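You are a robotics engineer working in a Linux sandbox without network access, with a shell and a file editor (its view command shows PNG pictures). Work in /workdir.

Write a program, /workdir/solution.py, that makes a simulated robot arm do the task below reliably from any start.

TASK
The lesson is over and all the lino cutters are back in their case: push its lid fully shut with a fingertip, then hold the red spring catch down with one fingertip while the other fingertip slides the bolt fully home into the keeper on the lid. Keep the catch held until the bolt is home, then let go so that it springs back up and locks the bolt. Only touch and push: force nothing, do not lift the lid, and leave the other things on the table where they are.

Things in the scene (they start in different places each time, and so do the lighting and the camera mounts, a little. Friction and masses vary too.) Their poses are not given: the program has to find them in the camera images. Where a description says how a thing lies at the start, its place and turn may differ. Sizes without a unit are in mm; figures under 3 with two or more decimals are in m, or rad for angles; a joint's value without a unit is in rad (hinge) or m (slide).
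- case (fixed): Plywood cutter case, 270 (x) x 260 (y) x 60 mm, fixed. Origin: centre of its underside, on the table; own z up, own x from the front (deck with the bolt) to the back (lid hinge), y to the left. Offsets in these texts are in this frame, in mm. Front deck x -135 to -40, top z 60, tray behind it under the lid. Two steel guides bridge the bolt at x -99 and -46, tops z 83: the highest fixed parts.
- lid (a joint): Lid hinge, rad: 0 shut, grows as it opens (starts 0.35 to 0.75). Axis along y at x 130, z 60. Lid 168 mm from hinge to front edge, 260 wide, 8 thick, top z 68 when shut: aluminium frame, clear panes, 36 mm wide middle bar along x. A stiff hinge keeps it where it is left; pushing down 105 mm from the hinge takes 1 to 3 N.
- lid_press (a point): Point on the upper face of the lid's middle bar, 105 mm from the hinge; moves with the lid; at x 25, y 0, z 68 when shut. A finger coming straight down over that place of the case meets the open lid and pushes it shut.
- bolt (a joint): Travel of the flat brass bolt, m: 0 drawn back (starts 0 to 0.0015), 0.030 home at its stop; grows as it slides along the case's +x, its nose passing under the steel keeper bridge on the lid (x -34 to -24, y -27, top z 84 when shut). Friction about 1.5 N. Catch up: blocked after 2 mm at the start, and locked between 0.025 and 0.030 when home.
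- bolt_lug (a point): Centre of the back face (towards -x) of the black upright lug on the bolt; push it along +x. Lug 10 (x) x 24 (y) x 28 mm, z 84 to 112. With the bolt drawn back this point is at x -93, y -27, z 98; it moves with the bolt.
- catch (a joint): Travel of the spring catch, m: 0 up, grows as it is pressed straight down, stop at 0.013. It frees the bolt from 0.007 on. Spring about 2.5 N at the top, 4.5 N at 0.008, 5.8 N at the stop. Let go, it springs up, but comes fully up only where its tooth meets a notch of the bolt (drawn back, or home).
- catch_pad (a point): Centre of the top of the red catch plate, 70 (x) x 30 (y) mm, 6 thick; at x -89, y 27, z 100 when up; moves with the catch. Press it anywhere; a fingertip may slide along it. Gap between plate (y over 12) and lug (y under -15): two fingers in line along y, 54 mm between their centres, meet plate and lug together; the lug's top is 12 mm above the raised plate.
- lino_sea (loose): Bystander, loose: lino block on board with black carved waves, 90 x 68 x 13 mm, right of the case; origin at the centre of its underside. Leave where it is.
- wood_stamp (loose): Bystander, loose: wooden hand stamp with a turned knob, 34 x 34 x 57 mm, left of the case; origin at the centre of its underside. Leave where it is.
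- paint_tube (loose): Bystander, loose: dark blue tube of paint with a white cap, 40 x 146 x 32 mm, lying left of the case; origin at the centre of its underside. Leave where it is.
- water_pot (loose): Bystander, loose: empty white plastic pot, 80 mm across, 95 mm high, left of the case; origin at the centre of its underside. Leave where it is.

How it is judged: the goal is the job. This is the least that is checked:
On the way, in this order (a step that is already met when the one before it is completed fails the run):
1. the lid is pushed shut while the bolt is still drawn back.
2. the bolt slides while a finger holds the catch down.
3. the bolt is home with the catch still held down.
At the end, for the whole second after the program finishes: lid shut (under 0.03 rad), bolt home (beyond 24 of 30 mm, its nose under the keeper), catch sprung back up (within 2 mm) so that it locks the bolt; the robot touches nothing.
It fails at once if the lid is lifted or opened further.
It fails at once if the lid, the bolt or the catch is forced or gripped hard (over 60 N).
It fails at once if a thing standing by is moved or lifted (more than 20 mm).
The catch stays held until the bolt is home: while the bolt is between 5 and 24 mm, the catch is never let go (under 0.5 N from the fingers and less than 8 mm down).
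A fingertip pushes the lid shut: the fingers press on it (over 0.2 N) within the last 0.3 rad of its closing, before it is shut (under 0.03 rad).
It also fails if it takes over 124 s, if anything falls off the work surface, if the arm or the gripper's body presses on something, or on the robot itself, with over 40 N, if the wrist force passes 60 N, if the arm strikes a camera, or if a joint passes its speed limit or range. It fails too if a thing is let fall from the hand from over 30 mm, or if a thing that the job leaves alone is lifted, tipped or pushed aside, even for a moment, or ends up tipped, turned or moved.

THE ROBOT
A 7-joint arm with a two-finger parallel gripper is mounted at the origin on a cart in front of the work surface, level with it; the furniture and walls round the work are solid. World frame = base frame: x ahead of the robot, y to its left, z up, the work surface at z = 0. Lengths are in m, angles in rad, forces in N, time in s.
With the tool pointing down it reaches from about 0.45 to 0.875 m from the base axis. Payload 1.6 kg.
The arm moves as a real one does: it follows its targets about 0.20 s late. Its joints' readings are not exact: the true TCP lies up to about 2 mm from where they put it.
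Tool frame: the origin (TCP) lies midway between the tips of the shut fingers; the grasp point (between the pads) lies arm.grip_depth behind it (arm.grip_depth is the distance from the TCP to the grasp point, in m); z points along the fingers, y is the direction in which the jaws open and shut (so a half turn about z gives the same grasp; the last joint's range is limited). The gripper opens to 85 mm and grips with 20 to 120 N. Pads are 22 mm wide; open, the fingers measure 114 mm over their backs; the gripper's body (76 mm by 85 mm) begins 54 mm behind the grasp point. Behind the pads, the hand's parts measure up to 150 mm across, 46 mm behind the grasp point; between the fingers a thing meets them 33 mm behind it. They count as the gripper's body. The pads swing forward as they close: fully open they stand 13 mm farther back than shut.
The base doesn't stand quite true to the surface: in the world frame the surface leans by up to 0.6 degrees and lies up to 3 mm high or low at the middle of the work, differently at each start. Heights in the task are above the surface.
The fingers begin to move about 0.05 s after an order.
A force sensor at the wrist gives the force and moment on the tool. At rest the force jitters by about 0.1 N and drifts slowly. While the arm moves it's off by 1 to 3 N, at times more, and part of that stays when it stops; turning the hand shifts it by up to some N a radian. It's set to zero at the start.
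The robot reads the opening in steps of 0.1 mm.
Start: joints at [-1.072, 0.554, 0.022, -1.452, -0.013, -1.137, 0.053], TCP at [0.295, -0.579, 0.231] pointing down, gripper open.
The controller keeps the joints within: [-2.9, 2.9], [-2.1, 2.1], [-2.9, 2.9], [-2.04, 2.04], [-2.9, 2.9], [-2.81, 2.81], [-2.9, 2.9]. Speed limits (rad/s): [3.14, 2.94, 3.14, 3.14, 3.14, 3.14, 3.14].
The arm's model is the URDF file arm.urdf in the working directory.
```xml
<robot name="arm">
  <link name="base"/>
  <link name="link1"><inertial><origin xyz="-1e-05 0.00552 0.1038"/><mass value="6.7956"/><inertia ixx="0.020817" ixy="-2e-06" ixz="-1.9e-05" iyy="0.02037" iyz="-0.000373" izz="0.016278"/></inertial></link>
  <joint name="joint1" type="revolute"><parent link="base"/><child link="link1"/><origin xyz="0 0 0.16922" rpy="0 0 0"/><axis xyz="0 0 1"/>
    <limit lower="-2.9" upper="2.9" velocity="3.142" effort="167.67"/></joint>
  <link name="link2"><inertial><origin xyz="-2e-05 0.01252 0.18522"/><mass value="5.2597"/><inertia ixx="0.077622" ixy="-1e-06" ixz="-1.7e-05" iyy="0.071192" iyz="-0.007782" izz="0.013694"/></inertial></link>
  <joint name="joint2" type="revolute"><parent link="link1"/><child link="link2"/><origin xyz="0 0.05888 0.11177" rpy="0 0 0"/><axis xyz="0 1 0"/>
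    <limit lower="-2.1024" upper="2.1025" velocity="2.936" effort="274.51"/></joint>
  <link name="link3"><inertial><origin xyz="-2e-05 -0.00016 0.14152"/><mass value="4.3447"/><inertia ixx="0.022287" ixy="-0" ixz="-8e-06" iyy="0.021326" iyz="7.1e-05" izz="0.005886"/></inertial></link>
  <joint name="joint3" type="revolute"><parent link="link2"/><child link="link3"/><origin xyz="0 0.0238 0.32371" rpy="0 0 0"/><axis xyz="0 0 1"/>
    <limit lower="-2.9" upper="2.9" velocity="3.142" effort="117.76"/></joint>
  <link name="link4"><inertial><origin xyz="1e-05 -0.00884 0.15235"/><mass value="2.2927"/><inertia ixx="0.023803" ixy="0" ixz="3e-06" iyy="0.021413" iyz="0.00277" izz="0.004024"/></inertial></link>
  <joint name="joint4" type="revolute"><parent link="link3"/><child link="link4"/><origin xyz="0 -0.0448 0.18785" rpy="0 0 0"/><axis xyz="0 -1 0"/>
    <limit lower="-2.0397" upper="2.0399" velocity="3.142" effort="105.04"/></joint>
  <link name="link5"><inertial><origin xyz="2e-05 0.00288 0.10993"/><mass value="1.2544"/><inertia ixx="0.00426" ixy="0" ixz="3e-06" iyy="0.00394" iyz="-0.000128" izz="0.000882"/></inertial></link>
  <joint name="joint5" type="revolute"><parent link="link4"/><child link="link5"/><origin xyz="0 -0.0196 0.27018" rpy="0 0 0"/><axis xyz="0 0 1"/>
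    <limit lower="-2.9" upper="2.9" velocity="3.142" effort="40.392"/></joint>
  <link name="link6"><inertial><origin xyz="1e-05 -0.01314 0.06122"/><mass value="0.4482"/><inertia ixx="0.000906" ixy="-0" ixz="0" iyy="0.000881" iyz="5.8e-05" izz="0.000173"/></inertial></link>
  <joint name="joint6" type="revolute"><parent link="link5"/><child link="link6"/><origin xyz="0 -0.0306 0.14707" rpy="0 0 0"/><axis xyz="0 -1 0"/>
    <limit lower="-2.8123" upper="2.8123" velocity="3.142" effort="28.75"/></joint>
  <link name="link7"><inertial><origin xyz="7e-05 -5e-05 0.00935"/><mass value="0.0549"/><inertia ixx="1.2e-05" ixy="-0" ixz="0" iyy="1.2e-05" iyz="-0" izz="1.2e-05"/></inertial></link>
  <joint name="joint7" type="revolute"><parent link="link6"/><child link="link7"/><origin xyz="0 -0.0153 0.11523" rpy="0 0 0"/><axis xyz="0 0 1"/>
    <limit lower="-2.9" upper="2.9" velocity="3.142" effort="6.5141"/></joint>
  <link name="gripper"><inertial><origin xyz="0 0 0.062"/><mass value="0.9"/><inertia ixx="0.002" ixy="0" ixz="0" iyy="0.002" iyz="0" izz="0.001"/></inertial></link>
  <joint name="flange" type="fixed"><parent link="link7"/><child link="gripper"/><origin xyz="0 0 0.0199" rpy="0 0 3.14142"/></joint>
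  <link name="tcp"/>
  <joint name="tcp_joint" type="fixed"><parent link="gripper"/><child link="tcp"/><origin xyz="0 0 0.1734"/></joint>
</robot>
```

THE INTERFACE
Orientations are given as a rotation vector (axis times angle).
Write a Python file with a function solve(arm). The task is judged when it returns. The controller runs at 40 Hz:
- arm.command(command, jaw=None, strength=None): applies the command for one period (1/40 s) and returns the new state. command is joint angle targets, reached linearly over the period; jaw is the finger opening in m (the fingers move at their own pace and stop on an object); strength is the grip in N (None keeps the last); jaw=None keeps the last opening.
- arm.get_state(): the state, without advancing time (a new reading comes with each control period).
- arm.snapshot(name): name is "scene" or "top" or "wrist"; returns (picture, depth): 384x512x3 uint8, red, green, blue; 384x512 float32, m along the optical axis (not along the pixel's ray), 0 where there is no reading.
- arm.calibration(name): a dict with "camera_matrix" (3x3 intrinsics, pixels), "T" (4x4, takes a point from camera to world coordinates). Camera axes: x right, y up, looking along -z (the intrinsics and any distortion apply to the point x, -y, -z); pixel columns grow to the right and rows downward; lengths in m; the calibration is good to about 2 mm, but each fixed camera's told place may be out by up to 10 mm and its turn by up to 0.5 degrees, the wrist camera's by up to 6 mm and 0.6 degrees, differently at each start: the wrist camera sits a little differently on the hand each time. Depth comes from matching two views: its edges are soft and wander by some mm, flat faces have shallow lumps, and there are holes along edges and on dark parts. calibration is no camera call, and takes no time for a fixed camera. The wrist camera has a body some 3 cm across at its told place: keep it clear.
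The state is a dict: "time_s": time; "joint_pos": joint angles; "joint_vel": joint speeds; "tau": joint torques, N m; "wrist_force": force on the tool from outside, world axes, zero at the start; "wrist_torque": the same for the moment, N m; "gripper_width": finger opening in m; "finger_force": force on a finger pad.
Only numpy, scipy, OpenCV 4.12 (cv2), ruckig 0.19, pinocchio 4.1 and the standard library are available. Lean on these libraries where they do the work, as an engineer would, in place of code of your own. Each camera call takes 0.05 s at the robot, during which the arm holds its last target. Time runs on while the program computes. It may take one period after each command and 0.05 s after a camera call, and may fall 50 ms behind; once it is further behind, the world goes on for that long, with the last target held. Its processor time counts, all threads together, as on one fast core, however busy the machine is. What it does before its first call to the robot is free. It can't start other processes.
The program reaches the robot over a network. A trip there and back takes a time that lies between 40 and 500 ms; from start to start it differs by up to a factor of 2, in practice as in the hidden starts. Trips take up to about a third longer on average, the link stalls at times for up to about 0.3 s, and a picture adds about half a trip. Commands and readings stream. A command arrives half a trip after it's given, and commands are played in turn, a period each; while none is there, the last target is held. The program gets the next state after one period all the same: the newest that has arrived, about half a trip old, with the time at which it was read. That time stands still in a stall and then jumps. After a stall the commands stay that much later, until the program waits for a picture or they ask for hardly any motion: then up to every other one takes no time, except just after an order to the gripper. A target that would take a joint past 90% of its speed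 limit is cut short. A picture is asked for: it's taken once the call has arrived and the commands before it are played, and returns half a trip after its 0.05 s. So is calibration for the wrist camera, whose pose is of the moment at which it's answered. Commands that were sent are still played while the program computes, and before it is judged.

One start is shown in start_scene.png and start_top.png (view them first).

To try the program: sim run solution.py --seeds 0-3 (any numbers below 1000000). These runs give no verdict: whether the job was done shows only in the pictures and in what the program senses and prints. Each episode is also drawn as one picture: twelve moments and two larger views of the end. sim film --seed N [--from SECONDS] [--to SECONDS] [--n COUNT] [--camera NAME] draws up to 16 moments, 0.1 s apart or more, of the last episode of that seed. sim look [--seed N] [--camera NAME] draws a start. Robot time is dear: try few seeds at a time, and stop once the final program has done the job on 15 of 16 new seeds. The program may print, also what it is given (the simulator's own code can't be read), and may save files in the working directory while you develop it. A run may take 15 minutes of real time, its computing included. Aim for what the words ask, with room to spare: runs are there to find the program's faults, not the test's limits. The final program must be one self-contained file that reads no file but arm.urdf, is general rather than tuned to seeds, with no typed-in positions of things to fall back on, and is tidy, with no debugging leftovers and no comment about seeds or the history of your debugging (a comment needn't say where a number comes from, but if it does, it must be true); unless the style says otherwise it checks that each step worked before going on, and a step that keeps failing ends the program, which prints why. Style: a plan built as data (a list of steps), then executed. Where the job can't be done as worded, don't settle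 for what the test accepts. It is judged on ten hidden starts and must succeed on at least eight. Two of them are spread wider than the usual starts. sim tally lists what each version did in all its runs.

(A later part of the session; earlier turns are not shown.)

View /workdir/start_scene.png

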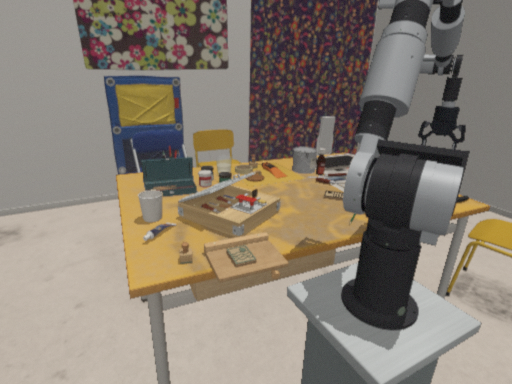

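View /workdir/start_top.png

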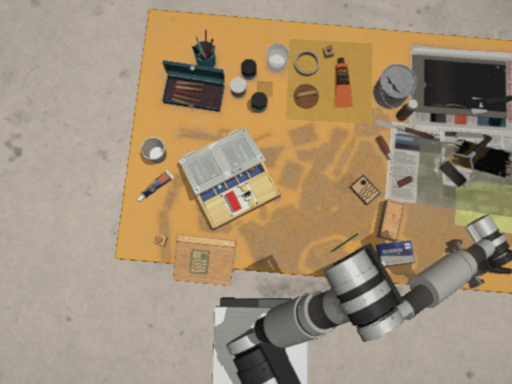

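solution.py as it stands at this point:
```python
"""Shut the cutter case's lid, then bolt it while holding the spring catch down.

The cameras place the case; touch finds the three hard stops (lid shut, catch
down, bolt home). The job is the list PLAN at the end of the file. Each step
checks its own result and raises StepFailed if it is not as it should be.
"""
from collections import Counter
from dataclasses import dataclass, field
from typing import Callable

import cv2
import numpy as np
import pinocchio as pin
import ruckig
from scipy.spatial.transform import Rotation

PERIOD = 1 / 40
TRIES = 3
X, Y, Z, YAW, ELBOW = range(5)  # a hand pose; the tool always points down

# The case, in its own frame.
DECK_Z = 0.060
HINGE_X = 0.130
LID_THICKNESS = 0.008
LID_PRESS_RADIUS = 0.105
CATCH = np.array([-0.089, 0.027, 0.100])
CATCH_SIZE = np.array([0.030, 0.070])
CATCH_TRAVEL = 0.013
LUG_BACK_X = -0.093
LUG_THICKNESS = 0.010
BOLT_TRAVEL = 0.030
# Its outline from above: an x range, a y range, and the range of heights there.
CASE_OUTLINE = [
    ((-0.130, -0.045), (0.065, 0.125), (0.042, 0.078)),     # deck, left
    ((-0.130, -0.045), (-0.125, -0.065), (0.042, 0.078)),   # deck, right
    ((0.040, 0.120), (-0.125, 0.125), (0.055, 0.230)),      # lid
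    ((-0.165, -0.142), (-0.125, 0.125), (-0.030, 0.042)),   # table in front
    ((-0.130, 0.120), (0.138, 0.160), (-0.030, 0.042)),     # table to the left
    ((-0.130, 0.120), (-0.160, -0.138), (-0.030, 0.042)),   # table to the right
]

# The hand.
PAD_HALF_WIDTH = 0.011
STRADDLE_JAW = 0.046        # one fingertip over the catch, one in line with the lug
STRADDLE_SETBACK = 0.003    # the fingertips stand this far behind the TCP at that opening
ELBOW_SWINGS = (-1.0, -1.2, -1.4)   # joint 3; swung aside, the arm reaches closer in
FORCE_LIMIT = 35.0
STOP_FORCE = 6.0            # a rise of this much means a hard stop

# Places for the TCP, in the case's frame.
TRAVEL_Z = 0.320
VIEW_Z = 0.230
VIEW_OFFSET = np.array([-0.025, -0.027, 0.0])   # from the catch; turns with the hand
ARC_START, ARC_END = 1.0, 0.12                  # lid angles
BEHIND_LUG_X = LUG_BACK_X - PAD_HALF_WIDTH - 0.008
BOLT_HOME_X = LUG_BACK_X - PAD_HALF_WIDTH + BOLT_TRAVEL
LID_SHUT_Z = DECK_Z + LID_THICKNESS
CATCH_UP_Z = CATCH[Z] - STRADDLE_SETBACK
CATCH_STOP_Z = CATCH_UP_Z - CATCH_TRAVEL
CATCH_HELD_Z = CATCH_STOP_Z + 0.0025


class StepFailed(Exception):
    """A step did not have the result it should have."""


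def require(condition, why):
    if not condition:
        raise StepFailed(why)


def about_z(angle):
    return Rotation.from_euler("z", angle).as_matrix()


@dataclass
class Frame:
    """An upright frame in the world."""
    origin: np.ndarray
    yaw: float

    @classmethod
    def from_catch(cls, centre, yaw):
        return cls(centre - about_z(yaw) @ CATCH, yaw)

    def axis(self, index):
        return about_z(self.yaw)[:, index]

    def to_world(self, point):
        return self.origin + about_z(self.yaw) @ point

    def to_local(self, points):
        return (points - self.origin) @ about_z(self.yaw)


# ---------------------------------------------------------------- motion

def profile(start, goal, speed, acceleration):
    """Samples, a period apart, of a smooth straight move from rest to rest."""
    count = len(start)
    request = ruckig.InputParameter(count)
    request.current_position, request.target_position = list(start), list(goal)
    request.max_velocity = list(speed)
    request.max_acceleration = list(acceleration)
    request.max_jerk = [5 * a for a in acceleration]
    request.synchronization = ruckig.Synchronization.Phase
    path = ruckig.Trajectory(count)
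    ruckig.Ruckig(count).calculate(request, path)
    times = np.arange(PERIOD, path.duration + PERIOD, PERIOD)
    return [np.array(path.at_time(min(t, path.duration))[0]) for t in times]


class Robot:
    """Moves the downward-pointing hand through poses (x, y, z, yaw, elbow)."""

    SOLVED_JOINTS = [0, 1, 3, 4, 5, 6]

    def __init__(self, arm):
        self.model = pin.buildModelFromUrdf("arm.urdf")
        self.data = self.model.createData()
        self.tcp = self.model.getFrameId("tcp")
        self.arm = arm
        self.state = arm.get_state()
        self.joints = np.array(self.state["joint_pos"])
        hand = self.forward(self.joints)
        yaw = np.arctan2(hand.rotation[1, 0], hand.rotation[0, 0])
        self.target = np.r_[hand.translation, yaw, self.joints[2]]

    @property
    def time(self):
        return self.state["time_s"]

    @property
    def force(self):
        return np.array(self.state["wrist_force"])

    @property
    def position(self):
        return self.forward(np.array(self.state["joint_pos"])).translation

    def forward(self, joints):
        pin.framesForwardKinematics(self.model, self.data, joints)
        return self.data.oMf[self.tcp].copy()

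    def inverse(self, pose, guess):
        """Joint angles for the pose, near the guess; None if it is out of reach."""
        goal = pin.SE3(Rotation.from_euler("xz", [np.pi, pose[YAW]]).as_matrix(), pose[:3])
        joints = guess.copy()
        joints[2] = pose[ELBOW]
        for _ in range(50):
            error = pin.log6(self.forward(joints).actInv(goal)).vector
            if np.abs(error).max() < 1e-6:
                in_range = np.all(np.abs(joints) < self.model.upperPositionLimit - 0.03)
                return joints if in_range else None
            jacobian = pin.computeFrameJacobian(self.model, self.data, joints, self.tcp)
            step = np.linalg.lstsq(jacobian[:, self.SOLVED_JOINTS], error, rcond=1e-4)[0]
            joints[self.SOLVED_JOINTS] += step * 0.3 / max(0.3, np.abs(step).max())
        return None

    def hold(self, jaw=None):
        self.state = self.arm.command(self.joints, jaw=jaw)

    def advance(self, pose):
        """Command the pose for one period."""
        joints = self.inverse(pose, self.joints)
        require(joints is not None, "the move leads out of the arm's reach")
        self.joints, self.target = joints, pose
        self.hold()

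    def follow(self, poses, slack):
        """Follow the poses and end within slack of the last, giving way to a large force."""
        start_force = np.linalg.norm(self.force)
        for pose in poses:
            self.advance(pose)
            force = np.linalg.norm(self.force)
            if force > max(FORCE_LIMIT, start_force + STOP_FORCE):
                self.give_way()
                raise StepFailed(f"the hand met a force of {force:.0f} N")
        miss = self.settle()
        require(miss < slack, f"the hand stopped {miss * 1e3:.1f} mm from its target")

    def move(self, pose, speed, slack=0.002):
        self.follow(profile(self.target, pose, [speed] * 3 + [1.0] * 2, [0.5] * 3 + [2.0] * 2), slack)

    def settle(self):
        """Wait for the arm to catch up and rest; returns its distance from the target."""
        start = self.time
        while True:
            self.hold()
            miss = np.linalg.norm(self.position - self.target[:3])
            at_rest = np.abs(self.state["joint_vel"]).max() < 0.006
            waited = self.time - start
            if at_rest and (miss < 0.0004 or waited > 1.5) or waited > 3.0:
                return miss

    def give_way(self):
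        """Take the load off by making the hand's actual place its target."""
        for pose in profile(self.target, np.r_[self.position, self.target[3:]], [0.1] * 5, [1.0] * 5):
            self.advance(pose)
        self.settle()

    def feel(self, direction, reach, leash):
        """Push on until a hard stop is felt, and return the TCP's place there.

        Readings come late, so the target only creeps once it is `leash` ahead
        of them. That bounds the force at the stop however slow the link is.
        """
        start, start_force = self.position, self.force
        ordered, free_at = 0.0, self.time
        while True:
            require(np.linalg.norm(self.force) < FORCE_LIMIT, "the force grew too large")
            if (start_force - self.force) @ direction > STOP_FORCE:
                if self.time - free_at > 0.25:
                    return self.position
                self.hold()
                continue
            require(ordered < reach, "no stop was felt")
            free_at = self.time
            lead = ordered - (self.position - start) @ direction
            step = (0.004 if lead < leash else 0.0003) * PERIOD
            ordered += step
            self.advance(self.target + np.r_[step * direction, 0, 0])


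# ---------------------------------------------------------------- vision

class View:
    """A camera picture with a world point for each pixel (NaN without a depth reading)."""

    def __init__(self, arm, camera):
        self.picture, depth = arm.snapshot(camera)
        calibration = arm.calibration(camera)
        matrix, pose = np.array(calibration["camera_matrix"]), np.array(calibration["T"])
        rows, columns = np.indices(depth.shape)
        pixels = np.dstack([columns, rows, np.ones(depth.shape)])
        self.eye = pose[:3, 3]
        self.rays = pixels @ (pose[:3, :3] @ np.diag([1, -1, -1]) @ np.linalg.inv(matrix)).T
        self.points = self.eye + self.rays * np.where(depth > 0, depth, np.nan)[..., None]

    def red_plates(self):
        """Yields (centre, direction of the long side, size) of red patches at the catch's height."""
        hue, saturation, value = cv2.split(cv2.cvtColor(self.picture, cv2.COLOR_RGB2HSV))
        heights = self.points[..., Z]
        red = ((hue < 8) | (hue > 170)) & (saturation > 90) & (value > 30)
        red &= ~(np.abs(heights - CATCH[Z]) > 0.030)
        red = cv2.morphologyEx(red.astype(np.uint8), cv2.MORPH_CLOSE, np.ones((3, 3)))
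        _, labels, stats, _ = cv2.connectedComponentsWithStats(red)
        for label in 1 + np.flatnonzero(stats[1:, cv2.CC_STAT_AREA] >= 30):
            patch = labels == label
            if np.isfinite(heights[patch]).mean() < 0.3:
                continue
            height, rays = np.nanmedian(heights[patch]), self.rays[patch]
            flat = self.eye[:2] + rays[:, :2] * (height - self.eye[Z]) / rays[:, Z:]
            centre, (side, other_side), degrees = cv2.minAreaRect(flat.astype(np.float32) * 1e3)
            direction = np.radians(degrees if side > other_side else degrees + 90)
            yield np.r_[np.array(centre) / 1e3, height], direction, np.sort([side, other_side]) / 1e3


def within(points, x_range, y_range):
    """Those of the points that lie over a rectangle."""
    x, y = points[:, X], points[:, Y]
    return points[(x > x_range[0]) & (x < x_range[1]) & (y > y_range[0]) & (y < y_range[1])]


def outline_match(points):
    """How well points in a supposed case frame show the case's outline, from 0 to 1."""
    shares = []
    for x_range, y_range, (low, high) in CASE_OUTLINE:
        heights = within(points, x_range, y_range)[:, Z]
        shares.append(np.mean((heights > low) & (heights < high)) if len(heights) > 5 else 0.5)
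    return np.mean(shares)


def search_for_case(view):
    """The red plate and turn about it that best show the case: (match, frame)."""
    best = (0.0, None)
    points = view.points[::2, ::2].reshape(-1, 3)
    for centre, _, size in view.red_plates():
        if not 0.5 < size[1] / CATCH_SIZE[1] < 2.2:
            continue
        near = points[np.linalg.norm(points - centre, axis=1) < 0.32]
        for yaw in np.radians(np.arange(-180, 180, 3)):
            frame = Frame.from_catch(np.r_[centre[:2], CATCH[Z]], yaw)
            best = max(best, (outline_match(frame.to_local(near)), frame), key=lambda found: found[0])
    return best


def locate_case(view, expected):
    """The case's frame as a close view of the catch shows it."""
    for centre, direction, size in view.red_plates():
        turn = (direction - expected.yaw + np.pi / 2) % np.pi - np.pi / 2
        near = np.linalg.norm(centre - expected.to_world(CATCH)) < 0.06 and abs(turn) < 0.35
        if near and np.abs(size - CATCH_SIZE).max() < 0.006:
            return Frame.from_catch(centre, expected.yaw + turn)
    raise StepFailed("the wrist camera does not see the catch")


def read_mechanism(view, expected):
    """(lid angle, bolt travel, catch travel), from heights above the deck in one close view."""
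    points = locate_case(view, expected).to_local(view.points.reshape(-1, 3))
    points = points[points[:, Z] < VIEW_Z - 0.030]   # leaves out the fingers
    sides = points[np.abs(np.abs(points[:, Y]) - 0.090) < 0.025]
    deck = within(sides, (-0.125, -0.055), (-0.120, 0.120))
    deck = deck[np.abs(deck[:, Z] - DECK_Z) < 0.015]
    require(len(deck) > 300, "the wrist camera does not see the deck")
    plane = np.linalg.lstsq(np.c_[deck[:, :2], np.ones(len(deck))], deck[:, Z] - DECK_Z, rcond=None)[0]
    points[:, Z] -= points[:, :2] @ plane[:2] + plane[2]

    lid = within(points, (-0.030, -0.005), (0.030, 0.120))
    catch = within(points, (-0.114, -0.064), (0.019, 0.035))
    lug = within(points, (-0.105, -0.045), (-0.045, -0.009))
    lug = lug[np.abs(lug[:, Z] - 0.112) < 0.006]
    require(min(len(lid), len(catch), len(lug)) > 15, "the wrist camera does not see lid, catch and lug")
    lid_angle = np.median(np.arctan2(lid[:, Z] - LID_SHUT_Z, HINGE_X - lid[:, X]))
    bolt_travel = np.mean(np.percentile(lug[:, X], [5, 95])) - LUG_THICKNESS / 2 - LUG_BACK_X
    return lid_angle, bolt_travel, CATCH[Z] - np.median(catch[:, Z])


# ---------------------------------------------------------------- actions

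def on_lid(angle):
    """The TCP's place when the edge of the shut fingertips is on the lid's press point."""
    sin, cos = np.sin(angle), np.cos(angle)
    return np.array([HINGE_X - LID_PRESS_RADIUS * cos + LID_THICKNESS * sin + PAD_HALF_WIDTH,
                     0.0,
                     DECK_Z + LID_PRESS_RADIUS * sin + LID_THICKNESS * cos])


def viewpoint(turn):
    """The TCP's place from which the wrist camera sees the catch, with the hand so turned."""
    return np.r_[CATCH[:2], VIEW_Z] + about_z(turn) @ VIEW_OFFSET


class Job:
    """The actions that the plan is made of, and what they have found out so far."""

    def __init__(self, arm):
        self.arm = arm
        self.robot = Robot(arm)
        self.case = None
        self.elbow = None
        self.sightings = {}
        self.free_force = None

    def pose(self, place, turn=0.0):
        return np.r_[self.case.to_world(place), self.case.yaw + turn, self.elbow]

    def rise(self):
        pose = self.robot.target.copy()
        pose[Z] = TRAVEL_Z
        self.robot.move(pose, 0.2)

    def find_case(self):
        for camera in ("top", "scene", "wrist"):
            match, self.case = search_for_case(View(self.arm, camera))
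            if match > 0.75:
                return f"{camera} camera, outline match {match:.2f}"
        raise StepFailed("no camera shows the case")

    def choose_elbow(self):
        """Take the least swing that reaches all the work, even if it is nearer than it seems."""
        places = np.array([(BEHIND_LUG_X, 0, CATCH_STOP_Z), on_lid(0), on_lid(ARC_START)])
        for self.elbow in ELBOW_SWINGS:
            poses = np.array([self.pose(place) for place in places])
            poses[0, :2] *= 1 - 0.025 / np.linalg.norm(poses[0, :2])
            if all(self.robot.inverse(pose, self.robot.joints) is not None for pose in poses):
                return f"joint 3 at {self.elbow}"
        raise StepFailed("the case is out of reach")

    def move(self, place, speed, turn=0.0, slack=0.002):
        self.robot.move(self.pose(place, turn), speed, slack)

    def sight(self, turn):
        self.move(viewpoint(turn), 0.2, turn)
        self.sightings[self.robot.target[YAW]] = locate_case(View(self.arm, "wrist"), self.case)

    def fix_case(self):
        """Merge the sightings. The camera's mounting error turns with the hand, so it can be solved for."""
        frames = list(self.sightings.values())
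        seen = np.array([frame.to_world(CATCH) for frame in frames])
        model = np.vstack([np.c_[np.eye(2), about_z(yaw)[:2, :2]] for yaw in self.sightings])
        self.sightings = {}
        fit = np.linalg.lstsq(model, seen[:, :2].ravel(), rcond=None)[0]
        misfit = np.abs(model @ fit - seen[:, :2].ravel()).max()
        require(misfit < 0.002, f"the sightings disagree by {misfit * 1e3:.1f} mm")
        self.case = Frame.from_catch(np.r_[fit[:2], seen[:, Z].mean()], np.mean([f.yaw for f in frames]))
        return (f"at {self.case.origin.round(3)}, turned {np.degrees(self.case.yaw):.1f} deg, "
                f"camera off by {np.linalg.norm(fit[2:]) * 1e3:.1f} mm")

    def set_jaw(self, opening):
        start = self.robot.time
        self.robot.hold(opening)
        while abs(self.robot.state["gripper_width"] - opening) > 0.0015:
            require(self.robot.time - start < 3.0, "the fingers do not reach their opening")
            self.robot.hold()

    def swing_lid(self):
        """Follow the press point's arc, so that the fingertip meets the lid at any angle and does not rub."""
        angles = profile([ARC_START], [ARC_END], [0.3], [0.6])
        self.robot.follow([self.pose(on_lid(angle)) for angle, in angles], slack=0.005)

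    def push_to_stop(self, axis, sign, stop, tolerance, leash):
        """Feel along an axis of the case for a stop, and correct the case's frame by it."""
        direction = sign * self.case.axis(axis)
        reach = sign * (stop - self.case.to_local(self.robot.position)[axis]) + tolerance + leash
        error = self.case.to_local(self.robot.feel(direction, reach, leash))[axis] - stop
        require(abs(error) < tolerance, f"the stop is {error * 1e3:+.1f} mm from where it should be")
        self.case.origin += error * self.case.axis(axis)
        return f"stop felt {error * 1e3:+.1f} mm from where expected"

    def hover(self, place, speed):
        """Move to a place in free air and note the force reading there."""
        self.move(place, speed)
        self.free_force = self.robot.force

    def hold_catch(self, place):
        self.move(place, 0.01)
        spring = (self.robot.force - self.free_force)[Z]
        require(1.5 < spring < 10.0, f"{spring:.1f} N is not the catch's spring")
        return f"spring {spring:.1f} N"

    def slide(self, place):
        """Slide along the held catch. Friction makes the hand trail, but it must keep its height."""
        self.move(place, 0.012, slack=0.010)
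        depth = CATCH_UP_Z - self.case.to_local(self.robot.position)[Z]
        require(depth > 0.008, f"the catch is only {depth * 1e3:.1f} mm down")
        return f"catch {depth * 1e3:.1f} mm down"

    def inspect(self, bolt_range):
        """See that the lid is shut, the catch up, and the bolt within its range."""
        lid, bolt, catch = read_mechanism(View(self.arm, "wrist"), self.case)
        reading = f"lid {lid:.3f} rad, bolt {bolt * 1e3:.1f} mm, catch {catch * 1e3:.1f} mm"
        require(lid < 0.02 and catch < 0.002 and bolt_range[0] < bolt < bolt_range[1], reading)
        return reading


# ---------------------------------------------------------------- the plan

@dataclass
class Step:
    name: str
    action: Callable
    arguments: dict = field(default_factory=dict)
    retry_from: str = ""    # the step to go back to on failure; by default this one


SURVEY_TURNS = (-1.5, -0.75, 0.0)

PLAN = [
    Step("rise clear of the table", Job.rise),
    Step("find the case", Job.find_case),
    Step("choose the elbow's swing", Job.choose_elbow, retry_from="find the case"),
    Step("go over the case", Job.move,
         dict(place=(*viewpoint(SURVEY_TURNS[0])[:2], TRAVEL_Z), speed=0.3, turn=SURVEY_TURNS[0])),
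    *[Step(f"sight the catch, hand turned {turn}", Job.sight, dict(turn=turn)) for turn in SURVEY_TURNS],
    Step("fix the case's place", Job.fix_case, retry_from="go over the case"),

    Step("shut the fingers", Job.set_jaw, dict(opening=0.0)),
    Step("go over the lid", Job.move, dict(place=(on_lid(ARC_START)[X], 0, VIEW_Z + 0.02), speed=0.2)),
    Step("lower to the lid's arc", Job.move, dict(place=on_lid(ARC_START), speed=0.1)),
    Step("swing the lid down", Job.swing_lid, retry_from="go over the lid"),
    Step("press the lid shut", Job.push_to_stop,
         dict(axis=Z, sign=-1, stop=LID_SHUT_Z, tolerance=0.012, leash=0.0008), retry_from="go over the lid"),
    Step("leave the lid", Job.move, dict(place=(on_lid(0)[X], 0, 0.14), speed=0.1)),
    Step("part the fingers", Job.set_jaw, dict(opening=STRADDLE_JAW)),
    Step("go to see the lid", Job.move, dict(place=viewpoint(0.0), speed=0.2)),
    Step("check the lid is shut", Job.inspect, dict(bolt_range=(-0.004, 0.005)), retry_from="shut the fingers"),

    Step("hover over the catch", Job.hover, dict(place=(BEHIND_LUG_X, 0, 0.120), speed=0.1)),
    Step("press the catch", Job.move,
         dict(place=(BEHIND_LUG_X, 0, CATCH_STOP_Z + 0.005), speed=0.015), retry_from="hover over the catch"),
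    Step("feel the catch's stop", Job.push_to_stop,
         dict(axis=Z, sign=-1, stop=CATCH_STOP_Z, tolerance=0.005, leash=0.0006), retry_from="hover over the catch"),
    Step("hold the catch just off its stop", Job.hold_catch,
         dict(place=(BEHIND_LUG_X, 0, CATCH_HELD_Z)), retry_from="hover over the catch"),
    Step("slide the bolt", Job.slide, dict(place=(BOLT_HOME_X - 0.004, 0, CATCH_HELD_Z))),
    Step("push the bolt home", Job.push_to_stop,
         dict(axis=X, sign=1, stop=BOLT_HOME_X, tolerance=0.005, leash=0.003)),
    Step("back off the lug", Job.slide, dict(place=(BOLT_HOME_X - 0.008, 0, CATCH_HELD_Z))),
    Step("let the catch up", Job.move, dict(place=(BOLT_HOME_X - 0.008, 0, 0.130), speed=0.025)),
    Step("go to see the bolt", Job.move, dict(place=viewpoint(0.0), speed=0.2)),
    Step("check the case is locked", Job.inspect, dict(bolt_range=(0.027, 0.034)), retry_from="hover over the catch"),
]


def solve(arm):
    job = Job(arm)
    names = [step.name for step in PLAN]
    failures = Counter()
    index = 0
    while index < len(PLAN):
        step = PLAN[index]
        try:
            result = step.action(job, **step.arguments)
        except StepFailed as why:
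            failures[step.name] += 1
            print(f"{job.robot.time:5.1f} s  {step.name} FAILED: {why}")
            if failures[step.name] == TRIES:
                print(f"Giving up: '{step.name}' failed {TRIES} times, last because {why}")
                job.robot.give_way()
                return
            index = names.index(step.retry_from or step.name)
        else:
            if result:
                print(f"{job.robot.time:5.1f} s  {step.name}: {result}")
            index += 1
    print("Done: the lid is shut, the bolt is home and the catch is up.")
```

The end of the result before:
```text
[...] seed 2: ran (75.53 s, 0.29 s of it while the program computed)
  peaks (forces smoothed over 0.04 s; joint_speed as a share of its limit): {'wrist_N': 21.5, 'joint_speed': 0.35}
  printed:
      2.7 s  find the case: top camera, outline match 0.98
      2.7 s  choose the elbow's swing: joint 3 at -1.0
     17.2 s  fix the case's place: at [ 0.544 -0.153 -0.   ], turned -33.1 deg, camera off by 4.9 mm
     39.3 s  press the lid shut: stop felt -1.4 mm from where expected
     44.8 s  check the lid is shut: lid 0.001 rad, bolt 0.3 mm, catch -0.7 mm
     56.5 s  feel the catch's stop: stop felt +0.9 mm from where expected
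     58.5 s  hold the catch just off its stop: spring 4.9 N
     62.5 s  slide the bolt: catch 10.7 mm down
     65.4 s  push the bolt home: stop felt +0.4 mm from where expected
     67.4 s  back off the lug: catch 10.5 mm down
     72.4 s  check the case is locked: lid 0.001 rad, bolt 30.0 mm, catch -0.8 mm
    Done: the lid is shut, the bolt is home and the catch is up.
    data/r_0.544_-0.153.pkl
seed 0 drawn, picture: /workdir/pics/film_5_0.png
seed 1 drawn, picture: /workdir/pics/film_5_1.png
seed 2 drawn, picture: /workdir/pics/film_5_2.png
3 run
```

```bash
cd /workdir; cat > dev/an2.py <<'E'
import sys,pickle,glob,itertools; sys.path.insert(0,'.')
from solution import *
np.set_printoptions(precision=1,suppress=True,linewidth=200)
m=pin.buildModelFromUrdf('arm.urdf');da=m.createData();f=m.getFrameId('tcp')
def fk(q): pin.framesForwardKinematics(m,da,q); return da.oMf[f].translation.copy()
class A:
    def __init__(s,p,c): s.p,s.c=p,c
    def snapshot(s,n): return s.p
    def calibration(s,n): return s.c
for fn in sys.argv[1:]:
    D=pickle.load(open(fn,'rb'));print(fn);F=Frame(*D['cases'][-1][1:])
    for tag,n,p,c in D['pics'][:2]:
        mt,fr=search_for_case(View(A(p,c),n)); print(n,round(mt,2),fr and ((fr.origin-F.origin)*1e3,round(np.degrees(fr.yaw-F.yaw),1)))
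    for tag,g in itertools.groupby(D['log'],lambda l:l[0]):
        g=list(g);P=np.array([F.to_local(fk(s['joint_pos'])) for _,q,s in g])*1e3;W=np.array([s['wrist_force'] for _,q,s in g])@about_z(F.yaw)
        print(f'{tag[:30]:31}{len(g)/40:5.1f} end',P[-1],'z',P[:,2].min().round(1),P[:,2].max().round(1),'Fmin',W.min(0),'Fmax',W.max(0),'Fend',W[-1])
E
python dev/an2.py data/r_*.pkl
```

```bash
cd /workdir; sim film --seed 2 --from 48 --to 70 --n 12 --camera wrist
```

```text
data/r_0.544_-0.153.pkl
scene 0.85 (array([-5.5, 13.3,  0.7]), np.float64(3.1))
top 0.98 (array([8. , 3.2, 0.7]), np.float64(0.1))
rise clear of the table          2.1 end [  23.6 -493.   320.4] z 231.5 320.4 Fmin [-1.1 -0.6 -1.5] Fmax [0.8 0.4 1.2] Fend [-0.  0.  0.]
go over the case                 3.7 end [-112.7   56.5  320.8] z 320.5 322.2 Fmin [-1.7 -2.2 -1.6] Fmax [1.5 1.5 1.5] Fend [-0.3 -0.4  0.1]
sight the catch, hand turned -   2.1 end [-112.8   57.   231.1] z 231.1 320.8 Fmin [-0.7 -0.8 -1.3] Fmax [1.3 0.3 0.8] Fend [-0.1 -0.4  0.2]
sight the catch, hand turned -   2.4 end [-120.7   31.1  230.7] z 229.9 230.7 Fmin [-0.5 -1.  -0.7] Fmax [1.3 0.6 0.8] Fend [-0.  -0.2  0.1]
sight the catch, hand turned 0   2.5 end [-109.1    6.7  230.7] z 230.7 230.9 Fmin [-0.7 -0.7 -0.7] Fmax [0.8 0.9 0.8] Fend [ 0.  -0.3 -0.1]
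shut the fingers                 1.2 end [-109.1    6.9  230.7] z 230.7 230.7 Fmin [-0.2 -0.2 -0.3] Fmax [0.2 0.1 0.1] Fend [-0.1  0.1 -0.1]
go over the lid                  2.6 end [ 90.4   0.3 250.6] z 230.7 250.9 Fmin [-1.5 -1.1 -0.7] Fmax [1.3 1.3 0.9] Fend [ 0.  -0.2  0.2]
lower to the lid's arc           2.4 end [ 90.6   0.1 153.5] z 153.5 250.6 Fmin [-0.4 -0.9 -0.5] Fmax [0.8 0.8 0.9] Fend [-0.   0.1  0.2]
swing the lid down               4.3 end [37.4 -0.  81.4] z 81.4 153.5 Fmin [-1.4 -0.6 -0.6] Fmax [1.1 0.8 3. ] Fend [-1.1  0.1  1.9]
press the lid shut              10.1 end [37.2 -0.  67.1] z 67.1 81.3 Fmin [-3.9 -0.9  0.8] Fmax [-0.1  1.1 10. ] Fend [-3.9  0.8 10. ]
leave the lid                    2.2 end [ 35.5   0.  138.8] z 67.1 138.8 Fmin [-6.  -0.8 -0.9] Fmax [ 0.6  1.6 13.6] Fend [ 0.3 -0.1 -0.1]
part the fingers                 0.9 end [ 35.5   0.1 139.1] z 138.8 139.1 Fmin [-0.3 -0.3 -0.3] Fmax [0.3 0.2 0.2] Fend [-0.1 -0.1  0. ]
go to see the lid                2.4 end [-114.3   -0.2  228.9] z 139.1 228.9 Fmin [-0.7 -0.7 -0.9] Fmax [0.9 1.6 1.2] Fend [-0.1 -0.1  0.1]
hover over the catch             2.6 end [-112.3    0.1  119.5] z 119.5 229.1 Fmin [-0.8 -1.1 -0.9] Fmax [0.9 0.3 0.9] Fend [0.1 0.  0. ]
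press the catch                  3.1 end [-112.4    0.    88.3] z 88.3 119.5 Fmin [-1.  -0.4 -0.4] Fmax [0.5 0.6 4.5] Fend [-0.9 -0.1  4.3]
feel the catch's stop            4.6 end [-112.5    0.1   84. ] z 84.0 88.3 Fmin [-4.5 -0.5  4. ] Fmax [-0.8  0.7 15.4] Fend [-4.5 -0.3 15.4]
hold the catch just off its st   2.0 end [-112.5   -0.1   85.3] z 83.9 85.3 Fmin [-4.8 -1.   4.7] Fmax [-0.4  2.5 19.3] Fend [-0.6  2.1  4.9]
slide the bolt                   4.1 end [-79.1   0.4  86.3] z 85.3 86.3 Fmin [-6.7 -0.4  4.6] Fmax [-0.3  2.4  6.5] Fend [-6.2  0.8  5.4]
push the bolt home               2.8 end [-74.    0.5  86.2] z 86.2 86.3 Fmin [-14.8   0.1   4.9] Fmax [-5.8  1.4 13.7] Fend [-14.8   1.   13.7]
back off the lug                 2.0 end [-81.7  -0.2  86.5] z 86.1 86.6 Fmin [-16.   -1.1   4.3] Fmax [ 4.7  5.3 14.7] Fend [ 4.2 -0.9  4.5]
let the catch up                 2.8 end [-82.1   0.1 129.7] z 86.5 129.7 Fmin [-0.5 -1.5 -0.6] Fmax [5.3 0.7 4.8] Fend [-0.   0.1 -0.2]
go to see the bolt               2.2 end [-114.    -0.2  229.6] z 129.8 229.6 Fmin [-1.3 -1.1 -1. ] Fmax [0.9 0.7 0.9] Fend [-0.   0.3  0.4]
data/r_0.570_-0.119.pkl
scene 0.82 (array([-11.4,  -2.2,  -2.9]), np.float64(2.9))
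top 0.99 (array([-0. , -5. , -2.9]), np.float64(-3.1))
rise clear of the table          1.9 end [-147.2 -515.5  316.8] z 227.9 316.8 Fmin [-1.2 -0.5 -1.3] Fmax [0.5 1.2 0.9] Fend [-0.2  0.4 -0.4]
go over the case                 3.5 end [-113.6   51.   317.2] z 316.8 318.5 Fmin [-1.6 -1.4 -1.7] Fmax [1.6 1.4 1.2] Fend [ 0.4 -0.1 -0.3]
sight the catch, hand turned -   2.0 end [-113.5   51.5  227.4] z 227.4 317.2 Fmin [-0.4 -0.6 -0.8] Fmax [0.8 1.1 0.6] Fend [ 0.2 -0.5  0.1]
sight the catch, hand turned -   2.2 end [-122.9   26.2  227. ] z 226.2 227.1 Fmin [-1.  -0.8 -0.9] Fmax [1.2 0.6 0.7] Fend [-0.1  0.  -0.1]
sight the catch, hand turned 0   2.2 end [-112.7    1.1  227.1] z 227.1 227.3 Fmin [-1.4 -0.7 -0.9] Fmax [0.3 0.8 1. ] Fend [-0.7 -0.1  0. ]
shut the fingers                 1.0 end [-112.6    1.2  227.1] z 227.1 227.1 Fmin [-0.8 -0.4 -0.2] Fmax [-0.4  0.   0.2] Fend [-0.6 -0.3  0.1]
go over the lid                  2.5 end [ 91.2   0.3 253.1] z 227.1 253.4 Fmin [-1.9 -1.3 -1. ] Fmax [0.2 1.5 1.2] Fend [-0.7 -0.1  0.2]
lower to the lid's arc           2.2 end [ 91.5   0.1 156. ] z 156.0 253.1 Fmin [-1.1 -1.  -0.9] Fmax [0.5 0.6 0.6] Fend [-0.5 -0.   0.1]
swing the lid down               4.3 end [38.2 -0.1 83.8] z 83.8 155.9 Fmin [-2.3 -1.  -0.6] Fmax [0.1 1.1 3.4] Fend [-1.5 -0.7  1.4]
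press the lid shut               9.6 end [38.1 -0.1 67.2] z 67.2 83.7 Fmin [-5.3 -1.5  1.2] Fmax [-1.   1.7 11.1] Fend [-5.3  1.7 11.1]
leave the lid                    2.1 end [ 36.2   0.  138.9] z 67.2 138.9 Fmin [-6.3 -0.9 -0.8] Fmax [ 0.3  2.1 12.9] Fend [-0.3 -0.3  0.1]
part the fingers                 0.8 end [ 36.3   0.1 139.2] z 138.9 139.2 Fmin [-0.7 -0.5 -0.3] Fmax [-0.1  0.   0.4] Fend [-0.5 -0.3  0.1]
go to see the lid                2.3 end [-113.6   -0.2  229. ] z 139.1 229.0 Fmin [-1.9 -1.6 -0.8] Fmax [0.9 0.7 0.9] Fend [-0.5 -0.1  0. ]
hover over the catch             2.4 end [-111.5    0.2  119.5] z 119.5 229.2 Fmin [-1.  -0.9 -0.6] Fmax [0.2 0.7 0.9] Fend [-0.7 -0.1 -0.2]
press the catch                  2.9 end [-111.7    0.    88.5] z 88.5 119.5 Fmin [-1.6 -0.7 -0.4] Fmax [-0.1  0.7  4.5] Fend [-1.5  0.4  4.5]
feel the catch's stop            3.7 end [-111.7    0.    84. ] z 84.0 88.4 Fmin [-5.4  0.2  4.2] Fmax [-1.4  1.8 14.8] Fend [-5.4  1.6 14.8]
hold the catch just off its st   1.6 end [-111.7   -0.2   86.2] z 83.9 86.2 Fmin [-6.   0.7  4.3] Fmax [-0.4  4.  18.9] Fend [-1.   3.6  4.5]
slide the bolt                   4.5 end [-78.3  -0.   86.4] z 86.2 86.8 Fmin [-7.4 -1.5  4.2] Fmax [-0.8  3.7  6. ] Fend [-7.   0.1  4.9]
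push the bolt home               2.4 end [-74.   -0.1  86.4] z 86.4 86.4 Fmin [-16.1  -0.9   4.4] Fmax [-6.6  0.5 12. ] Fend [-16.1   0.4  12. ]
back off the lug                 2.3 end [-81.9  -0.4  86.5] z 86.4 87.0 Fmin [-17.2  -2.7   4.1] Fmax [ 4.7  5.1 13.9] Fend [ 3.5 -2.7  4.5]
let the catch up                 2.6 end [-82.   -0.  129.8] z 86.5 129.8 Fmin [-1.1 -3.1 -0.8] Fmax [4.2 0.4 4.8] Fend [-0.6 -0.2  0.3]
go to see the bolt               2.0 end [-114.    -0.2  229.7] z 129.8 229.7 Fmin [-1.1 -0.7 -1.6] Fmax [0.5 0.3 1.5] Fend [-0.4 -0.  -0.1]
data/r_0.570_0.141.pkl
scene 0.77 (array([-3.4, -0.5, -1.3]), np.float64(0.9))
top 0.99 (array([-9.9, 15.8, -1.3]), np.float64(0.9))
rise clear of the table          1.9 end [-225.8 -737.3  318.4] z 229.6 318.4 Fmin [-0.7 -0.2 -1.1] Fmax [1.5 1.3 0.8] Fend [ 0.3  0.2 -0. ]
go over the case                 4.3 end [-129.4   63.   318.9] z 318.4 319.9 Fmin [-1.7 -1.3 -1.7] Fmax [1.9 1.3 1.4] Fend [ 0.2 -0.1 -0. ]
sight the catch, hand turned -   1.9 end [-129.3   63.3  229.1] z 229.1 318.9 Fmin [-1.  -0.6 -0.9] Fmax [0.6 0.8 1.2] Fend [-0.3 -0.1  0.2]
sight the catch, hand turned -   2.2 end [-137.    37.5  228.7] z 227.8 228.8 Fmin [-0.8 -0.6 -0.8] Fmax [0.7 1.1 0.7] Fend [ 0.2  0.  -0.1]
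sight the catch, hand turned 0   2.3 end [-124.9   13.   229. ] z 228.7 229.0 Fmin [-0.8 -0.3 -0.7] Fmax [1.3 1.2 1. ] Fend [0.3 0.3 0. ]
shut the fingers                 1.0 end [-124.9   13.5  228.7] z 228.7 228.7 Fmin [-0.3  0.1 -0.3] Fmax [0.3 0.6 0.2] Fend [ 0.2  0.2 -0.1]
go over the lid                  2.6 end [ 90.3   0.3 252.6] z 228.7 252.9 Fmin [-0.9 -0.8 -1.1] Fmax [1.1 1.1 0.9] Fend [-0.   0.3  0. ]
lower to the lid's arc           2.2 end [ 90.5   0.  155.6] z 155.6 252.6 Fmin [-0.6 -0.6 -0.9] Fmax [0.7 1.  0.6] Fend [0.4 0.3 0.2]
swing the lid down               4.1 end [37.2 -0.1 83.4] z 83.4 155.5 Fmin [-1.2 -0.2 -0.6] Fmax [1.1 1.1 2.8] Fend [-0.8  0.6  1.4]
press the lid shut               8.8 end [37.1 -0.1 66.4] z 66.4 83.4 Fmin [-4.  -0.7  1.2] Fmax [-0.6  1.5 10.3] Fend [-4.  -0.1 10.3]
leave the lid                    1.9 end [ 35.3  -0.1 138. ] z 66.4 138.0 Fmin [-5.4 -0.4 -0.7] Fmax [ 1.   1.1 12.5] Fend [-0.   0.2  0.2]
part the fingers                 0.8 end [ 35.4   0.1 138.3] z 138.1 138.3 Fmin [-0.   0.2 -0.1] Fmax [0.5 0.6 0.3] Fend [0.3 0.3 0.3]
go to see the lid                2.2 end [-114.4   -0.2  228.1] z 138.3 228.1 Fmin [-1.2 -0.3 -1.2] Fmax [1.4 1.8 0.7] Fend [-0.   0.2 -0.1]
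hover over the catch             2.3 end [-112.6    0.2  118.7] z 118.7 228.4 Fmin [-0.5 -0.3 -0.4] Fmax [1.4 1.4 1.2] Fend [0.  0.7 0.1]
press the catch                  2.9 end [-112.7   -0.    87.6] z 87.6 118.7 Fmin [-1.5 -0.3 -0.4] Fmax [0.5 0.8 4.6] Fend [-1.5  0.7  4.5]
feel the catch's stop            3.0 end [-112.7    0.1   84. ] z 84.0 87.6 Fmin [-5.8  0.2  4.4] Fmax [-1.3  1.2 15.4] Fend [-5.8  0.2 15.4]
hold the catch just off its st   1.6 end [-112.6   -0.4   86.4] z 83.9 86.4 Fmin [-6.2 -0.1  5.1] Fmax [-1.8  3.9 17.6] Fend [-2.4  3.4  5.1]
slide the bolt                   4.5 end [-79.3  -0.2  86.3] z 86.3 87.0 Fmin [-6.7 -1.3  3.9] Fmax [-2.2  3.6  6.6] Fend [-6.   0.7  4.2]
push the bolt home               2.6 end [-74.   -0.1  86.2] z 86.2 86.3 Fmin [-15.2  -0.7   3.3] Fmax [-5.8  1.1 14.3] Fend [-15.2  -0.7  14.3]
back off the lug                 1.8 end [-81.7   0.1  86.5] z 86.1 86.7 Fmin [-16.4  -1.    4.3] Fmax [ 5.3  3.7 15.8] Fend [5.  0.2 4.5]
let the catch up                 2.6 end [-82.    0.  129.8] z 86.5 129.8 Fmin [-0.5 -0.2 -0.3] Fmax [5.5 1.8 4.8] Fend [0.3 0.4 0.1]
go to see the bolt               2.0 end [-114.    -0.2  229.7] z 129.8 229.7 Fmin [-0.8 -0.3 -0.7] Fmax [1.3 1.2 1.3] Fend [0.1 0.3 0.1]
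```

```text
picture: /workdir/pics/part_0_2.png
```

View /workdir/pics/part_0_2.png

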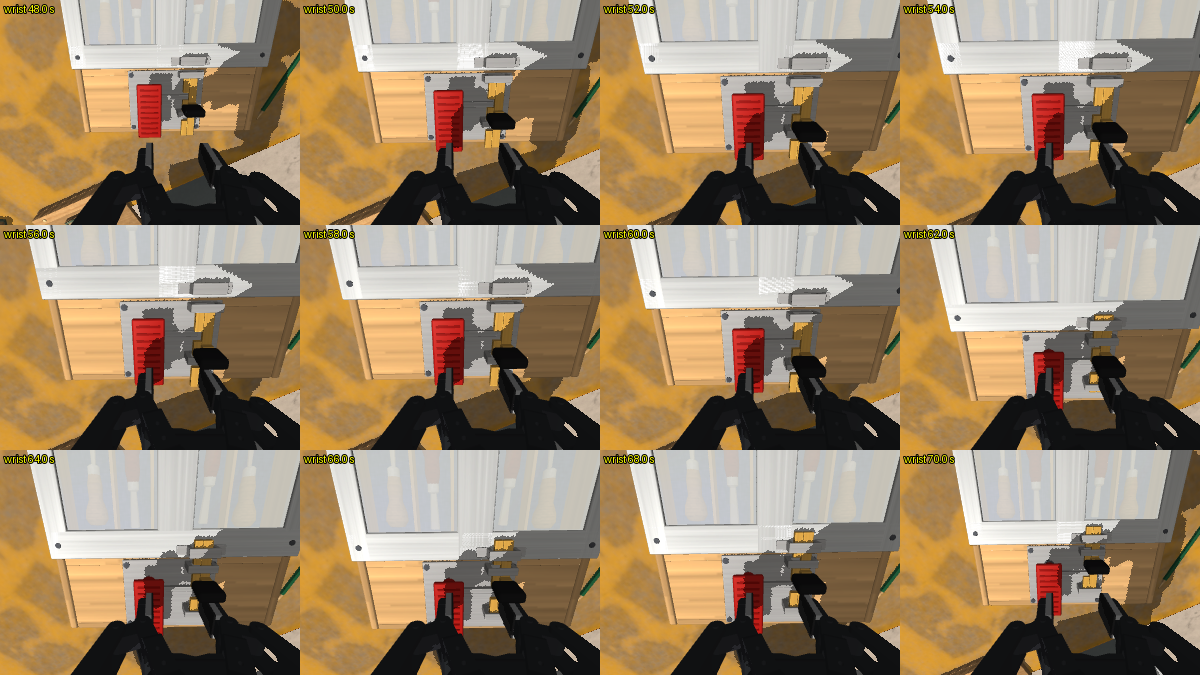

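```bash
cd /workdir; python - <<'E'
s=open('solution.py').read()
s=s.replace("require(lid < 0.02 and catch < 0.002 and bolt_range[0] < bolt < bolt_range[1], reading)",
"require(abs(lid) < 0.02 and abs(catch) < 0.002 and bolt_range[0] < bolt < bolt_range[1], reading)")
s=s.replace('''    """(lid angle, bolt travel, catch travel), from heights above the deck in one close view."""''',
'''    """(lid angle, bolt travel, catch travel), from heights above the deck in one close view.

    A lid that is wide open shows the tray in its place and so reads negative.
    """''')
open('solution.py','w').write(s)
E
cat > dev/off2.py <<'E'
import sys,pickle,glob; sys.path.insert(0,'.')
from solution import *
class A:
    def __init__(s,p,c): s.p,s.c=p,c
    def snapshot(s,n): return s.p
    def calibration(s,n): return s.c
for fn in glob.glob('data/r_*.pkl'):
    D=pickle.load(open(fn,'rb'));F=Frame(*D['cases'][-1][1:])
    for tag,n,p,c in D['pics'][2:]:
        v=View(A(p,c),n);f=locate_case(v,F);L=f.to_local(v.points)
        k=(abs(L[...,0]+.089)<.032)&(abs(L[...,1]-.027)<.012)&(abs(L[...,2]-.1)<.005)
        h=cv2.cvtColor(v.picture,cv2.COLOR_RGB2HSV)[k].astype(int);h[:,0]=(h[:,0]+90)%180-90
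        lug=(abs(L[...,0]+.075)<.03)&(abs(L[...,1]+.027)<.018)&(abs(L[...,2]-.112)<.006)
        print(tag[:12],np.percentile(h,[1,99],axis=0).T.ravel(),[(x[2]*1e3).round(1) for x in v.red_plates()],round(np.degrees(f.yaw-F.yaw),1),lug.sum())
E
python dev/off2.py
cat > dev/off3.py <<'E'
import sys,itertools; sys.path.insert(0,'.')
from solution import *
class Fake:
    def __init__(s): s.q=np.array([-1.072,0.554,0.022,-1.452,-0.013,-1.137,0.053]);s.t=0;s.v=0
    def get_state(s): return dict(time_s=s.t,joint_pos=s.q,joint_vel=np.zeros(7),wrist_force=np.zeros(3))
    def command(s,q,jaw=None): s.v=max(s.v,abs(q-s.q).max()*40);s.q=q.copy();s.t+=.025;return s.get_state()
for x,y,yaw in itertools.product((.48,.53,.68),(-.25,0,.28),(-.95,0,.95)):
    a=Fake();j=Job(a);j.case=Frame(np.array([x,y,0.]),yaw);n=''
    try:
        for st in PLAN:
            n=st.name
            if st.action in (Job.rise,Job.choose_elbow,Job.move,Job.swing_lid): st.action(j,**st.arguments)
            elif st.action==Job.sight: j.move(viewpoint(st.arguments['turn']),.2,st.arguments['turn'])
            elif 'place' in st.arguments: j.move(st.arguments['place'],.1)
        print(x,y,yaw,'ok',j.elbow,round(a.v,2))
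    except StepFailed as e: print(x,y,yaw,n,e,j.robot.joints.round(2),np.linalg.norm(j.pose((BEHIND_LUG_X,0,0))[:2]).round(3))
E
python dev/off3.py
```

```text
sight the ca [  0.   1. 190. 216. 170. 224.] [array([30.5, 69.7])] 0.2 212
sight the ca [  0.   1. 196. 215. 168. 214.] [array([30.1, 70. ])] 0.1 215
sight the ca [  0.   1. 208. 226. 164. 215.] [array([29.7, 69.3])] -0.2 179
check the li [  0.     1.   207.   225.   153.38 203.  ] [array([29.8, 69.1])] 1.0 218
check the ca [  0.   1. 207. 225. 154. 203.] [array([29.9, 69.2])] 0.8 209
sight the ca [  1.     3.   201.   213.   169.36 229.  ] [array([30.6, 70. ])] -0.4 261
sight the ca [  1.     3.   197.   213.   166.   224.49] [array([30.4, 69.1])] -0.0 259
sight the ca [  1.     2.   195.18 213.   180.   234.  ] [array([30.6, 69.5])] 0.4 241
check the li [  1.   2. 187. 218. 162. 223.] [array([30.2, 69.4])] 0.6 243
check the ca [  1.   2. 188. 217. 163. 223.] [array([30.7, 69.5])] 0.0 225
sight the ca [ -1.     2.   209.   240.24  71.   100.  ] [array([30. , 69.6])] 1.0 222
sight the ca [ -1.     2.   208.64 238.    69.   214.36] [array([29.5, 69.4])] -0.9 221
sight the ca [ -1.     2.   206.   236.    71.65 225.  ] [array([29.5, 69.5])] -0.1 202
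check the li [ -1.    2.  207.  239.   65.  208.5] [array([29.7, 68.3])] 0.0 172
check the ca [ -1.   2. 207. 237.  65. 209.] [array([29.8, 69.5])] 0.0 220
0.48 -0.25 -0.95 ok -1.0 1.31
0.48 -0.25 0 ok -1.0 1.29
0.48 -0.25 0.95 ok -1.0 1.14
0.48 0 -0.95 ok -1.2 1.21
0.48 0 0 choose the elbow's swing the case is out of reach [-1.07  0.49  0.02 -1.32 -0.01 -1.32  0.05] 0.368
0.48 0 0.95 choose the elbow's swing the case is out of reach [-1.07  0.49  0.02 -1.32 -0.01 -1.32  0.05] 0.425
0.48 0.28 -0.95 ok -1.0 1.21
0.48 0.28 0 ok -1.0 1.31
0.48 0.28 0.95 ok -1.0 1.31
0.53 -0.25 -0.95 ok -1.0 1.27
0.53 -0.25 0 ok -1.0 1.22
0.53 -0.25 0.95 ok -1.0 1.12
0.53 0 -0.95 ok -1.0 1.17
0.53 0 0 choose the elbow's swing the case is out of reach [-1.07  0.49  0.02 -1.32 -0.01 -1.32  0.05] 0.418
0.53 0 0.95 ok -1.0 1.21
0.53 0.28 -0.95 ok -1.0 1.14
0.53 0.28 0 ok -1.0 1.19
0.53 0.28 0.95 ok -1.0 1.19
0.68 -0.25 -0.95 ok -1.0 1.27
0.68 -0.25 0 ok -1.0 1.15
0.68 -0.25 0.95 ok -1.0 1.2
0.68 0 -0.95 ok -1.0 1.07
0.68 0 0 ok -1.0 1.06
0.68 0 0.95 ok -1.0 1.05
0.68 0.28 -0.95 ok -1.0 1.06
0.68 0.28 0 ok -1.0 1.06
0.68 0.28 0.95 ok -1.0 1.05
```

```bash
cd /workdir; cat > dev/off4.py <<'E'
exec(open('dev/off3.py').read().split('for x,y,yaw')[0])
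r=Robot(Fake())
for e in (-.6,-.8,-1,-1.2,-1.4,-1.6,-1.8,-2.0):
    q=np.array([.8,.7,e,-1.7,.7,-.9,0]);last=None
    for x in np.arange(.55,.2,-.002):
        n=r.inverse(np.array([x,0,.084,0,e]),q)
        if n is None: break
        q=n;last=x
    print(e,last and round(last,3),q.round(2), r.inverse(np.array([last+.005,0,.084,0,e]),r.joints) is not None)
E
python dev/off4.py
```

```text
-0.6 0.436 [ 0.5   0.62 -0.6  -2.01  0.55 -0.68 -0.45] True
-0.8 0.42 [ 0.63  0.71 -0.8  -2.01  0.76 -0.75 -0.64] True
-1 0.408 [ 0.73  0.84 -1.   -2.01  0.97 -0.87 -0.83] True
-1.2 0.398 [ 0.79  1.01 -1.2  -2.01  1.16 -1.04 -1.  ] True
-1.4 0.394 [ 0.81  1.23 -1.4  -2.01  1.32 -1.28 -1.14] True
-1.6 0.394 [ 0.77  1.46 -1.6  -2.01  1.46 -1.55 -1.24] True
-1.8 0.398 [ 0.69  1.68 -1.8  -2.01  1.57 -1.82 -1.31] True
-2.0 0.404 [ 0.57  1.86 -2.   -2.01  1.67 -2.07 -1.35] True
```

```bash
cd /workdir; python - <<'E'
s=open('solution.py').read()
s=s.replace("        self.elbow = None\n","        self.elbow = ELBOW_SWINGS[0]\n")
old=s[s.index("    def choose_elbow"):s.index("    def move(self, place")]
new='''    def choose_elbow(self):
        """Take the least swing that reaches the work's nearest and farthest places with some to spare."""
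        places = [(BEHIND_LUG_X - 0.005, 0, CATCH_STOP_Z - 0.015), on_lid(ARC_START)]
        for swing in ELBOW_SWINGS:
            self.elbow = swing
            if all(self.robot.inverse(self.pose(place), self.robot.joints) is not None for place in places):
                return f"joint 3 at {swing}"
        raise StepFailed("the case is out of reach")

'''
s=s.replace(old,new)
s=s.replace('''    Step("choose the elbow's swing", Job.choose_elbow, retry_from="find the case"),\n''','')
s=s.replace('''retry_from="go over the case"),\n''','''retry_from="go over the case"),\n    Step("choose the elbow's swing", Job.choose_elbow),\n''')
s=s.replace("ELBOW_SWINGS = (-1.0, -1.2, -1.4)","ELBOW_SWINGS = (-1.0, -1.2, -1.4)")
open('solution.py','w').write(s)
E
sed -i 's/(.48,.53,.68),(-.25,0,.28)/(.50,.515,.53,.68),(-.25,0,.28)/' dev/off3.py; python dev/off3.py | awk '$4!="ok" || $5!="-1.0"'
cat > dev/fault.py <<'E'
import sys, types
mod=types.ModuleType('sol'); sys.modules['sol']=mod
exec(compile(open('solution.py').read(),'solution.py','exec'),mod.__dict__)
def solve(arm):
    # skip the lid press once, and the whole bolt slide once, to exercise the checks and retries
    for st in mod.PLAN:
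        if st.name in ('press the lid shut','slide the bolt','push the bolt home','back off the lug','let the catch up'):
            def wrap(f,name):
                n=[0]
                def g(job,**k):
                    n[0]+=1
                    if n[0]==1:
                        if name=='let the catch up': job.move((mod.BEHIND_LUG_X,0,.13),.025)
                        return 'SKIPPED'
                    return f(job,**k)
                return g
            st.action=wrap(st.action,st.name)
    mod.solve(arm)
E
sim run dev/fault.py --seeds 11
```

```text
0.5 0 0 choose the elbow's swing the case is out of reach [ 0.87  0.44 -1.   -1.95  0.44 -0.99 -0.34] 0.388
0.515 0 0 ok -1.4 1.27
seed 11: ran (100.16 s, 0.62 s of it while the program computed)
  peaks (forces smoothed over 0.04 s; joint_speed as a share of its limit): {'wrist_N': 21.69, 'joint_speed': 0.36}
  printed:
      1.8 s  find the case: top camera, outline match 1.00
     15.1 s  fix the case's place: at [ 0.541 -0.111 -0.003], turned -34.8 deg, camera off by 6.1 mm
     15.1 s  choose the elbow's swing: joint 3 at -1.0
     26.2 s  press the lid shut: SKIPPED
     31.1 s  check the lid is shut FAILED: lid 0.117 rad, bolt 1.2 mm, catch -0.7 mm
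     49.1 s  press the lid shut: stop felt +0.9 mm from where expected
     54.1 s  check the lid is shut: lid 0.002 rad, bolt 1.0 mm, catch -0.7 mm
     65.1 s  feel the catch's stop: stop felt -0.5 mm from where expected
     66.7 s  hold the catch just off its stop: spring 5.0 N
     66.7 s  slide the bolt: SKIPPED
     66.7 s  push the bolt home: SKIPPED
     66.7 s  back off the lug: SKIPPED
     69.4 s  let the catch up: SKIPPED
     71.4 s  check the case is locked FAILED: lid 0.002 rad, bolt 1.0 mm, catch -0.7 mm
     82.2 s  feel the catch's stop: stop felt +0.0 mm from where expected
     83.9 s  hold the catch just off its stop: spring 4.6 N
     87.9 s  slide the bolt: catch 10.5 mm down
     90.5 s  push the bolt home: stop felt +0.4 mm from where expected
     92.9 s  back off the lug: catch 10.3 mm down
     97.7 s  check the case is locked: lid 0.002 rad, bolt 30.2 mm, catch -0.7 mm
    Done: the lid is shut, the bolt is home and the catch is up.
seed 11 drawn, picture: /workdir/pics/film_6_11.png
1 run
```

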